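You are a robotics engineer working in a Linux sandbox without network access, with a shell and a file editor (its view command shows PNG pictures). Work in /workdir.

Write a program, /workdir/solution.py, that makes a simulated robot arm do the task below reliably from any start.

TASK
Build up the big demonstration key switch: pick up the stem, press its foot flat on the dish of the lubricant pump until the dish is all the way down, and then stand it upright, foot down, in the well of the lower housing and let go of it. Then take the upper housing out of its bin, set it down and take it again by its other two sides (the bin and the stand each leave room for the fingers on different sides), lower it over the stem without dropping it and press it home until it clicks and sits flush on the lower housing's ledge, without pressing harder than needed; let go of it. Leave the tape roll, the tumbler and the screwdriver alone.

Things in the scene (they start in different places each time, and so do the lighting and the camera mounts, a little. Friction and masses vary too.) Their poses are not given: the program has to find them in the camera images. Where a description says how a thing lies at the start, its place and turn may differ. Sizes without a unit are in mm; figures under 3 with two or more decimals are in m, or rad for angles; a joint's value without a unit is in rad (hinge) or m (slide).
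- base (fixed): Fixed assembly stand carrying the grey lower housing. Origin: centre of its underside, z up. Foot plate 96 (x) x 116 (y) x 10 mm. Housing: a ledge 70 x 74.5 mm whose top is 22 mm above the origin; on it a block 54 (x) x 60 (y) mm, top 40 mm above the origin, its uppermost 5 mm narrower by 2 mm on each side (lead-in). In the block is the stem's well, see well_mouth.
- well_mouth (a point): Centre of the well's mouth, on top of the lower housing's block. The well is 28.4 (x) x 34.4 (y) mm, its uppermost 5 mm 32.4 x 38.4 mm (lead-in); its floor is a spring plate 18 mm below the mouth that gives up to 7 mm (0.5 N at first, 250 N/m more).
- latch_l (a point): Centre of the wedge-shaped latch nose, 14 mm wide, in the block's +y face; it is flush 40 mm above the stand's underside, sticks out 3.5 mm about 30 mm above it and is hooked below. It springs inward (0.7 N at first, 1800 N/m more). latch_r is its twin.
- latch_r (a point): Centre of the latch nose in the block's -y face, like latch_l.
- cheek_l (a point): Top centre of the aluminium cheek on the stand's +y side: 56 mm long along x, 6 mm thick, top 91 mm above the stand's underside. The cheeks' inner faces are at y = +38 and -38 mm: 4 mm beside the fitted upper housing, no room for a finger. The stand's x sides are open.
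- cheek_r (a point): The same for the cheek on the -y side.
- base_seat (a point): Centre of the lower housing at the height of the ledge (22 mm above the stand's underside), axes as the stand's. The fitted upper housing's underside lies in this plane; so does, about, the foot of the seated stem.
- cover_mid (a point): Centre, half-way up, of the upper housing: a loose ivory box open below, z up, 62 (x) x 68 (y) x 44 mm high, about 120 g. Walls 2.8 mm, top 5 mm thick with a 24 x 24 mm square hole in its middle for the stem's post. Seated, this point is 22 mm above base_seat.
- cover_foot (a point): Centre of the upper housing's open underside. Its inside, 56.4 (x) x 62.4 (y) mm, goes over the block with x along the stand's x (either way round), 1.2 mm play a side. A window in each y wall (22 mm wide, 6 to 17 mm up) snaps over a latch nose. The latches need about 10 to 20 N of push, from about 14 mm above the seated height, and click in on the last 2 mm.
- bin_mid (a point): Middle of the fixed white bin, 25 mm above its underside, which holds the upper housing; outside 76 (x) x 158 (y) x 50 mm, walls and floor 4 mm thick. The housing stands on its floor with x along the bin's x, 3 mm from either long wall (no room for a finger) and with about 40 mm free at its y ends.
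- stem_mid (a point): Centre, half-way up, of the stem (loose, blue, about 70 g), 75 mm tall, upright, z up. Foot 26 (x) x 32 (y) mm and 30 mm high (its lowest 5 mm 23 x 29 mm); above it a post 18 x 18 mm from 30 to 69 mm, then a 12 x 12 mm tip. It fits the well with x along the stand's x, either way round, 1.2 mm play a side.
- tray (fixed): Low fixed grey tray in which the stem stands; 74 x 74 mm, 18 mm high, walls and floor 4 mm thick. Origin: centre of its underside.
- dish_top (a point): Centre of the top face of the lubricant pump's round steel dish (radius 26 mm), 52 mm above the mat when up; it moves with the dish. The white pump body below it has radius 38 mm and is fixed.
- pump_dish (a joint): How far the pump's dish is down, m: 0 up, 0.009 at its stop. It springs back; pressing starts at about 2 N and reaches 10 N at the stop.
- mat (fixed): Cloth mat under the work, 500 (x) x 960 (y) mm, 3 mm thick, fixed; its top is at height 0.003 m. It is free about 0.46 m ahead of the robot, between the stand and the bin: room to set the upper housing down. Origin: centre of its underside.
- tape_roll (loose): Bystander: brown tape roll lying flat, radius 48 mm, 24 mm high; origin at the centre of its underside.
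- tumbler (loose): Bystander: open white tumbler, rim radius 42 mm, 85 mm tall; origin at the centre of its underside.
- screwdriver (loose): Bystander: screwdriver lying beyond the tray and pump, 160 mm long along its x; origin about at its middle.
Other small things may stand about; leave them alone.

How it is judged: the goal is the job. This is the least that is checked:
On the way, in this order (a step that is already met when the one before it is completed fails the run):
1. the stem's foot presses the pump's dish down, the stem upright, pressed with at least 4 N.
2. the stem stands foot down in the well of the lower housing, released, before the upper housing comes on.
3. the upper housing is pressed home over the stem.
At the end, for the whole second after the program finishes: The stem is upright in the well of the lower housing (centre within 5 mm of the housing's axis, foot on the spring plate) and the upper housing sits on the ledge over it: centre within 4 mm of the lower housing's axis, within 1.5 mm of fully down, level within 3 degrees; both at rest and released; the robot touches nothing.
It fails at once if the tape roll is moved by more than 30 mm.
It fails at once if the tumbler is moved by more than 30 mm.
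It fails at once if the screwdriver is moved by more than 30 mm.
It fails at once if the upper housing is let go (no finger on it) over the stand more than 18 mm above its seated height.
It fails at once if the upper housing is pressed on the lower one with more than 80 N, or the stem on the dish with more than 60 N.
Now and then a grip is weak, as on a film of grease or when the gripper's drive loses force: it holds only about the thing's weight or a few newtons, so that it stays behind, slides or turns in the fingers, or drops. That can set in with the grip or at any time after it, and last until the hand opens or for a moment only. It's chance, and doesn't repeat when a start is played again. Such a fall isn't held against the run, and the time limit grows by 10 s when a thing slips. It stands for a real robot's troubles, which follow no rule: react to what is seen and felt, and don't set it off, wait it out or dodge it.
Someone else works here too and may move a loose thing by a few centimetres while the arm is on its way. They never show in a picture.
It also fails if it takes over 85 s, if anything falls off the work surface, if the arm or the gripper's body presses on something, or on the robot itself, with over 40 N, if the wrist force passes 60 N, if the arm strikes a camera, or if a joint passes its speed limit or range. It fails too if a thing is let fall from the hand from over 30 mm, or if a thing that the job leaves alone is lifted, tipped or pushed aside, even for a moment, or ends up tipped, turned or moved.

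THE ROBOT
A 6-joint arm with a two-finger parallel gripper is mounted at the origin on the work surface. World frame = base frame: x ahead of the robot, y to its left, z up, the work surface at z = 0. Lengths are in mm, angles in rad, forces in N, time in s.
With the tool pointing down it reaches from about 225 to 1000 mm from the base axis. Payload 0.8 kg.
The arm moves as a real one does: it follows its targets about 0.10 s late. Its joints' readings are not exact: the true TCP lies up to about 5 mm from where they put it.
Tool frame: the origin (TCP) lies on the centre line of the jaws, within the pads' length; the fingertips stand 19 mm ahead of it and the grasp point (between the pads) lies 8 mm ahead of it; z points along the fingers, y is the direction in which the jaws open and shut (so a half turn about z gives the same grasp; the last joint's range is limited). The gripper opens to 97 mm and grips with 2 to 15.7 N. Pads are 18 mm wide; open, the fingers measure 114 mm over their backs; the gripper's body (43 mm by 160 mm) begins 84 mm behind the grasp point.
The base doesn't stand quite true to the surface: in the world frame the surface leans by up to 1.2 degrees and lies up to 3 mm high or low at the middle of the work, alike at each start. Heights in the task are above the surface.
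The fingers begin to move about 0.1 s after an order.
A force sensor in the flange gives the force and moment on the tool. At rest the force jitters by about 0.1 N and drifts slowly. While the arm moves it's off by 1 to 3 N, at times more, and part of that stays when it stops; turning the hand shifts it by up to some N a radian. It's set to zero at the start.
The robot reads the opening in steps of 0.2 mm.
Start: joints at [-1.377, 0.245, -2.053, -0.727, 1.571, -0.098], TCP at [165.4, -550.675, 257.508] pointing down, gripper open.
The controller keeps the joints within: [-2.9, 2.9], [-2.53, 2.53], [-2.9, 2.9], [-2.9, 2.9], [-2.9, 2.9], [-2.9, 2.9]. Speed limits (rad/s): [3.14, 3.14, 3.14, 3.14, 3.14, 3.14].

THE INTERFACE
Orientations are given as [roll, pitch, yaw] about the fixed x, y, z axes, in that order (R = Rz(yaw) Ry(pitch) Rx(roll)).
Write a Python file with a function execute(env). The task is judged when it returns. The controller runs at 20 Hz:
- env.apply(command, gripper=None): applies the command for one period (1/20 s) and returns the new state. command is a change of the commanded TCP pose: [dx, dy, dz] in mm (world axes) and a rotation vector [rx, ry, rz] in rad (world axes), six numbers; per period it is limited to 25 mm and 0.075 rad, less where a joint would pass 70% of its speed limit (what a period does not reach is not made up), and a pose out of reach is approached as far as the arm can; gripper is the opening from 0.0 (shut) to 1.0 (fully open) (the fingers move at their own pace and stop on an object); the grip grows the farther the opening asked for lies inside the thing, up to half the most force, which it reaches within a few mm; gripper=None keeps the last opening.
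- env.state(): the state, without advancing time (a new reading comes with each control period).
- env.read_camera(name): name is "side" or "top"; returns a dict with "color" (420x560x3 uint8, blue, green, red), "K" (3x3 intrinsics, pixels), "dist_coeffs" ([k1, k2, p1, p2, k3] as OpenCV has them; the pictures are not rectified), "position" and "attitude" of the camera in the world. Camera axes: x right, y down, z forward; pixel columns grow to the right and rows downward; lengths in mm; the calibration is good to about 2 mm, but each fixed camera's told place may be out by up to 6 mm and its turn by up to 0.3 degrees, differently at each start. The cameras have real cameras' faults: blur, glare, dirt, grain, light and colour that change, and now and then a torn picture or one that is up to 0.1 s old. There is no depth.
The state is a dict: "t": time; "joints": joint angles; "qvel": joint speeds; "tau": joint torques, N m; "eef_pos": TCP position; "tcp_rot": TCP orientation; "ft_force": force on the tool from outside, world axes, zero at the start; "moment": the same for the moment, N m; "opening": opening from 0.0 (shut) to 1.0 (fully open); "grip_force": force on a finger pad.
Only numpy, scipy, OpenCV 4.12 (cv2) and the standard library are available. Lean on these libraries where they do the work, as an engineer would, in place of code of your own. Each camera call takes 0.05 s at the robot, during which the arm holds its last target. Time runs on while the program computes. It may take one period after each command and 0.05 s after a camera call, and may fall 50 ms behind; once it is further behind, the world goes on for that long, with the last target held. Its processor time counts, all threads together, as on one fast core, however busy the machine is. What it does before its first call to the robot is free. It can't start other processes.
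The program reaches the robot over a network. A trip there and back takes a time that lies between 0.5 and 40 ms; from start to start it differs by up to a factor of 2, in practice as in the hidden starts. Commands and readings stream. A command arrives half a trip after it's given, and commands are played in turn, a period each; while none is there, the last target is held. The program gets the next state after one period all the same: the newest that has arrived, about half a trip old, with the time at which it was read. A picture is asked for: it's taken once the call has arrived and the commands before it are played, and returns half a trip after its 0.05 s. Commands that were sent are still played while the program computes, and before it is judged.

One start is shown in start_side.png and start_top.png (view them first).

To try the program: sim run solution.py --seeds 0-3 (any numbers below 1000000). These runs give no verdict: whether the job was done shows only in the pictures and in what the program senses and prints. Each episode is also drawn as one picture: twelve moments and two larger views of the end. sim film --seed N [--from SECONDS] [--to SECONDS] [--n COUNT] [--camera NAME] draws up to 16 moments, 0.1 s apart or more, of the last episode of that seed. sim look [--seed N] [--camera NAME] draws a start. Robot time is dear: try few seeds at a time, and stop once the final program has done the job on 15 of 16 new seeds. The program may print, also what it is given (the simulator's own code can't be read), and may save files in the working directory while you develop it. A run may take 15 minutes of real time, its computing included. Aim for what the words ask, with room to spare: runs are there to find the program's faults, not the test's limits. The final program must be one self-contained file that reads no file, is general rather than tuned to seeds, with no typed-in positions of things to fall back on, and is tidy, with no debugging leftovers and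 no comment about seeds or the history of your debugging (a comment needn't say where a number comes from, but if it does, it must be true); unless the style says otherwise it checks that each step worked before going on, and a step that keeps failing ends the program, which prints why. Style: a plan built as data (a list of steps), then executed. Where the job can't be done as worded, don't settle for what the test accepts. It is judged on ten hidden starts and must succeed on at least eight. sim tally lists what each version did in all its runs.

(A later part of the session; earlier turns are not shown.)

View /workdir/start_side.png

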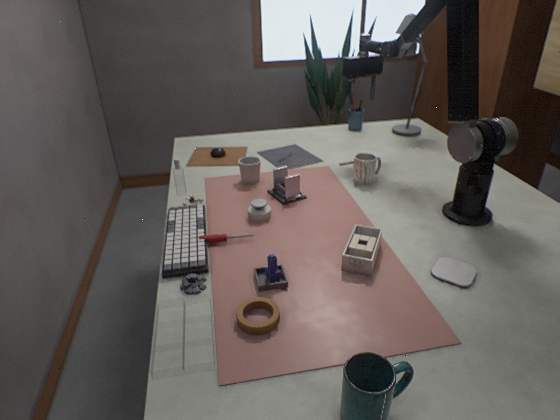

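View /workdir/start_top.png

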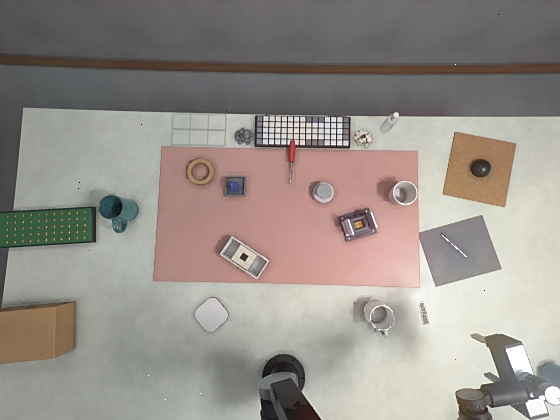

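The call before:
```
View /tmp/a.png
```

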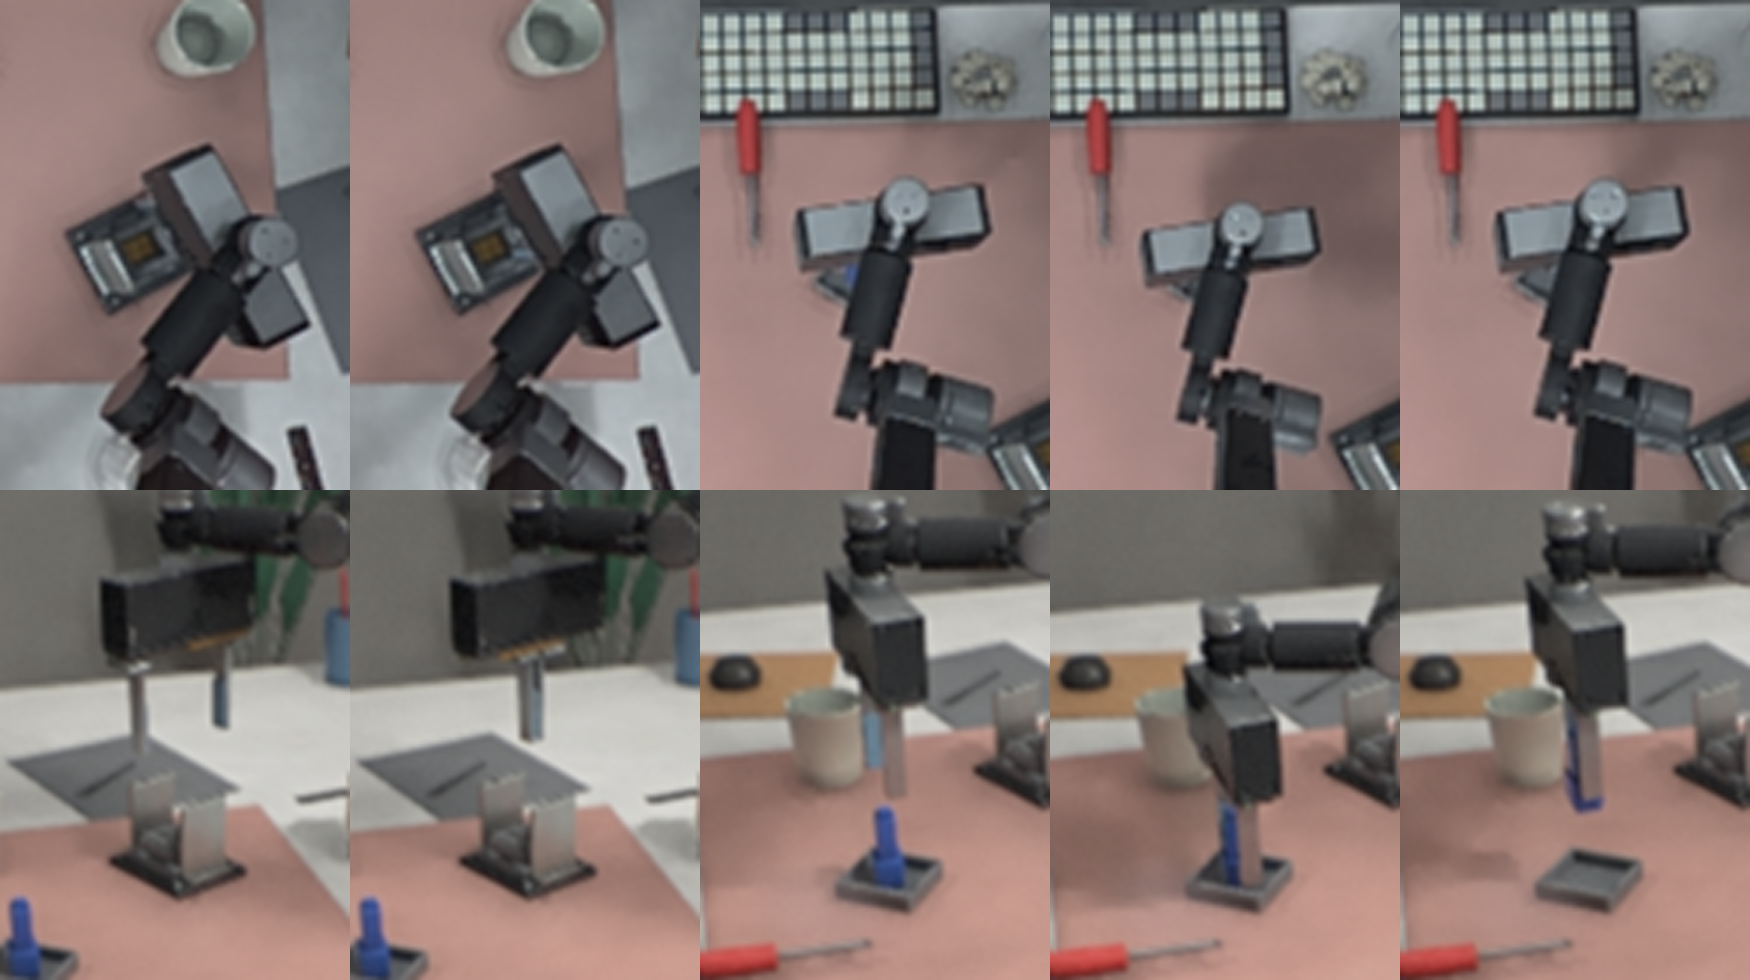

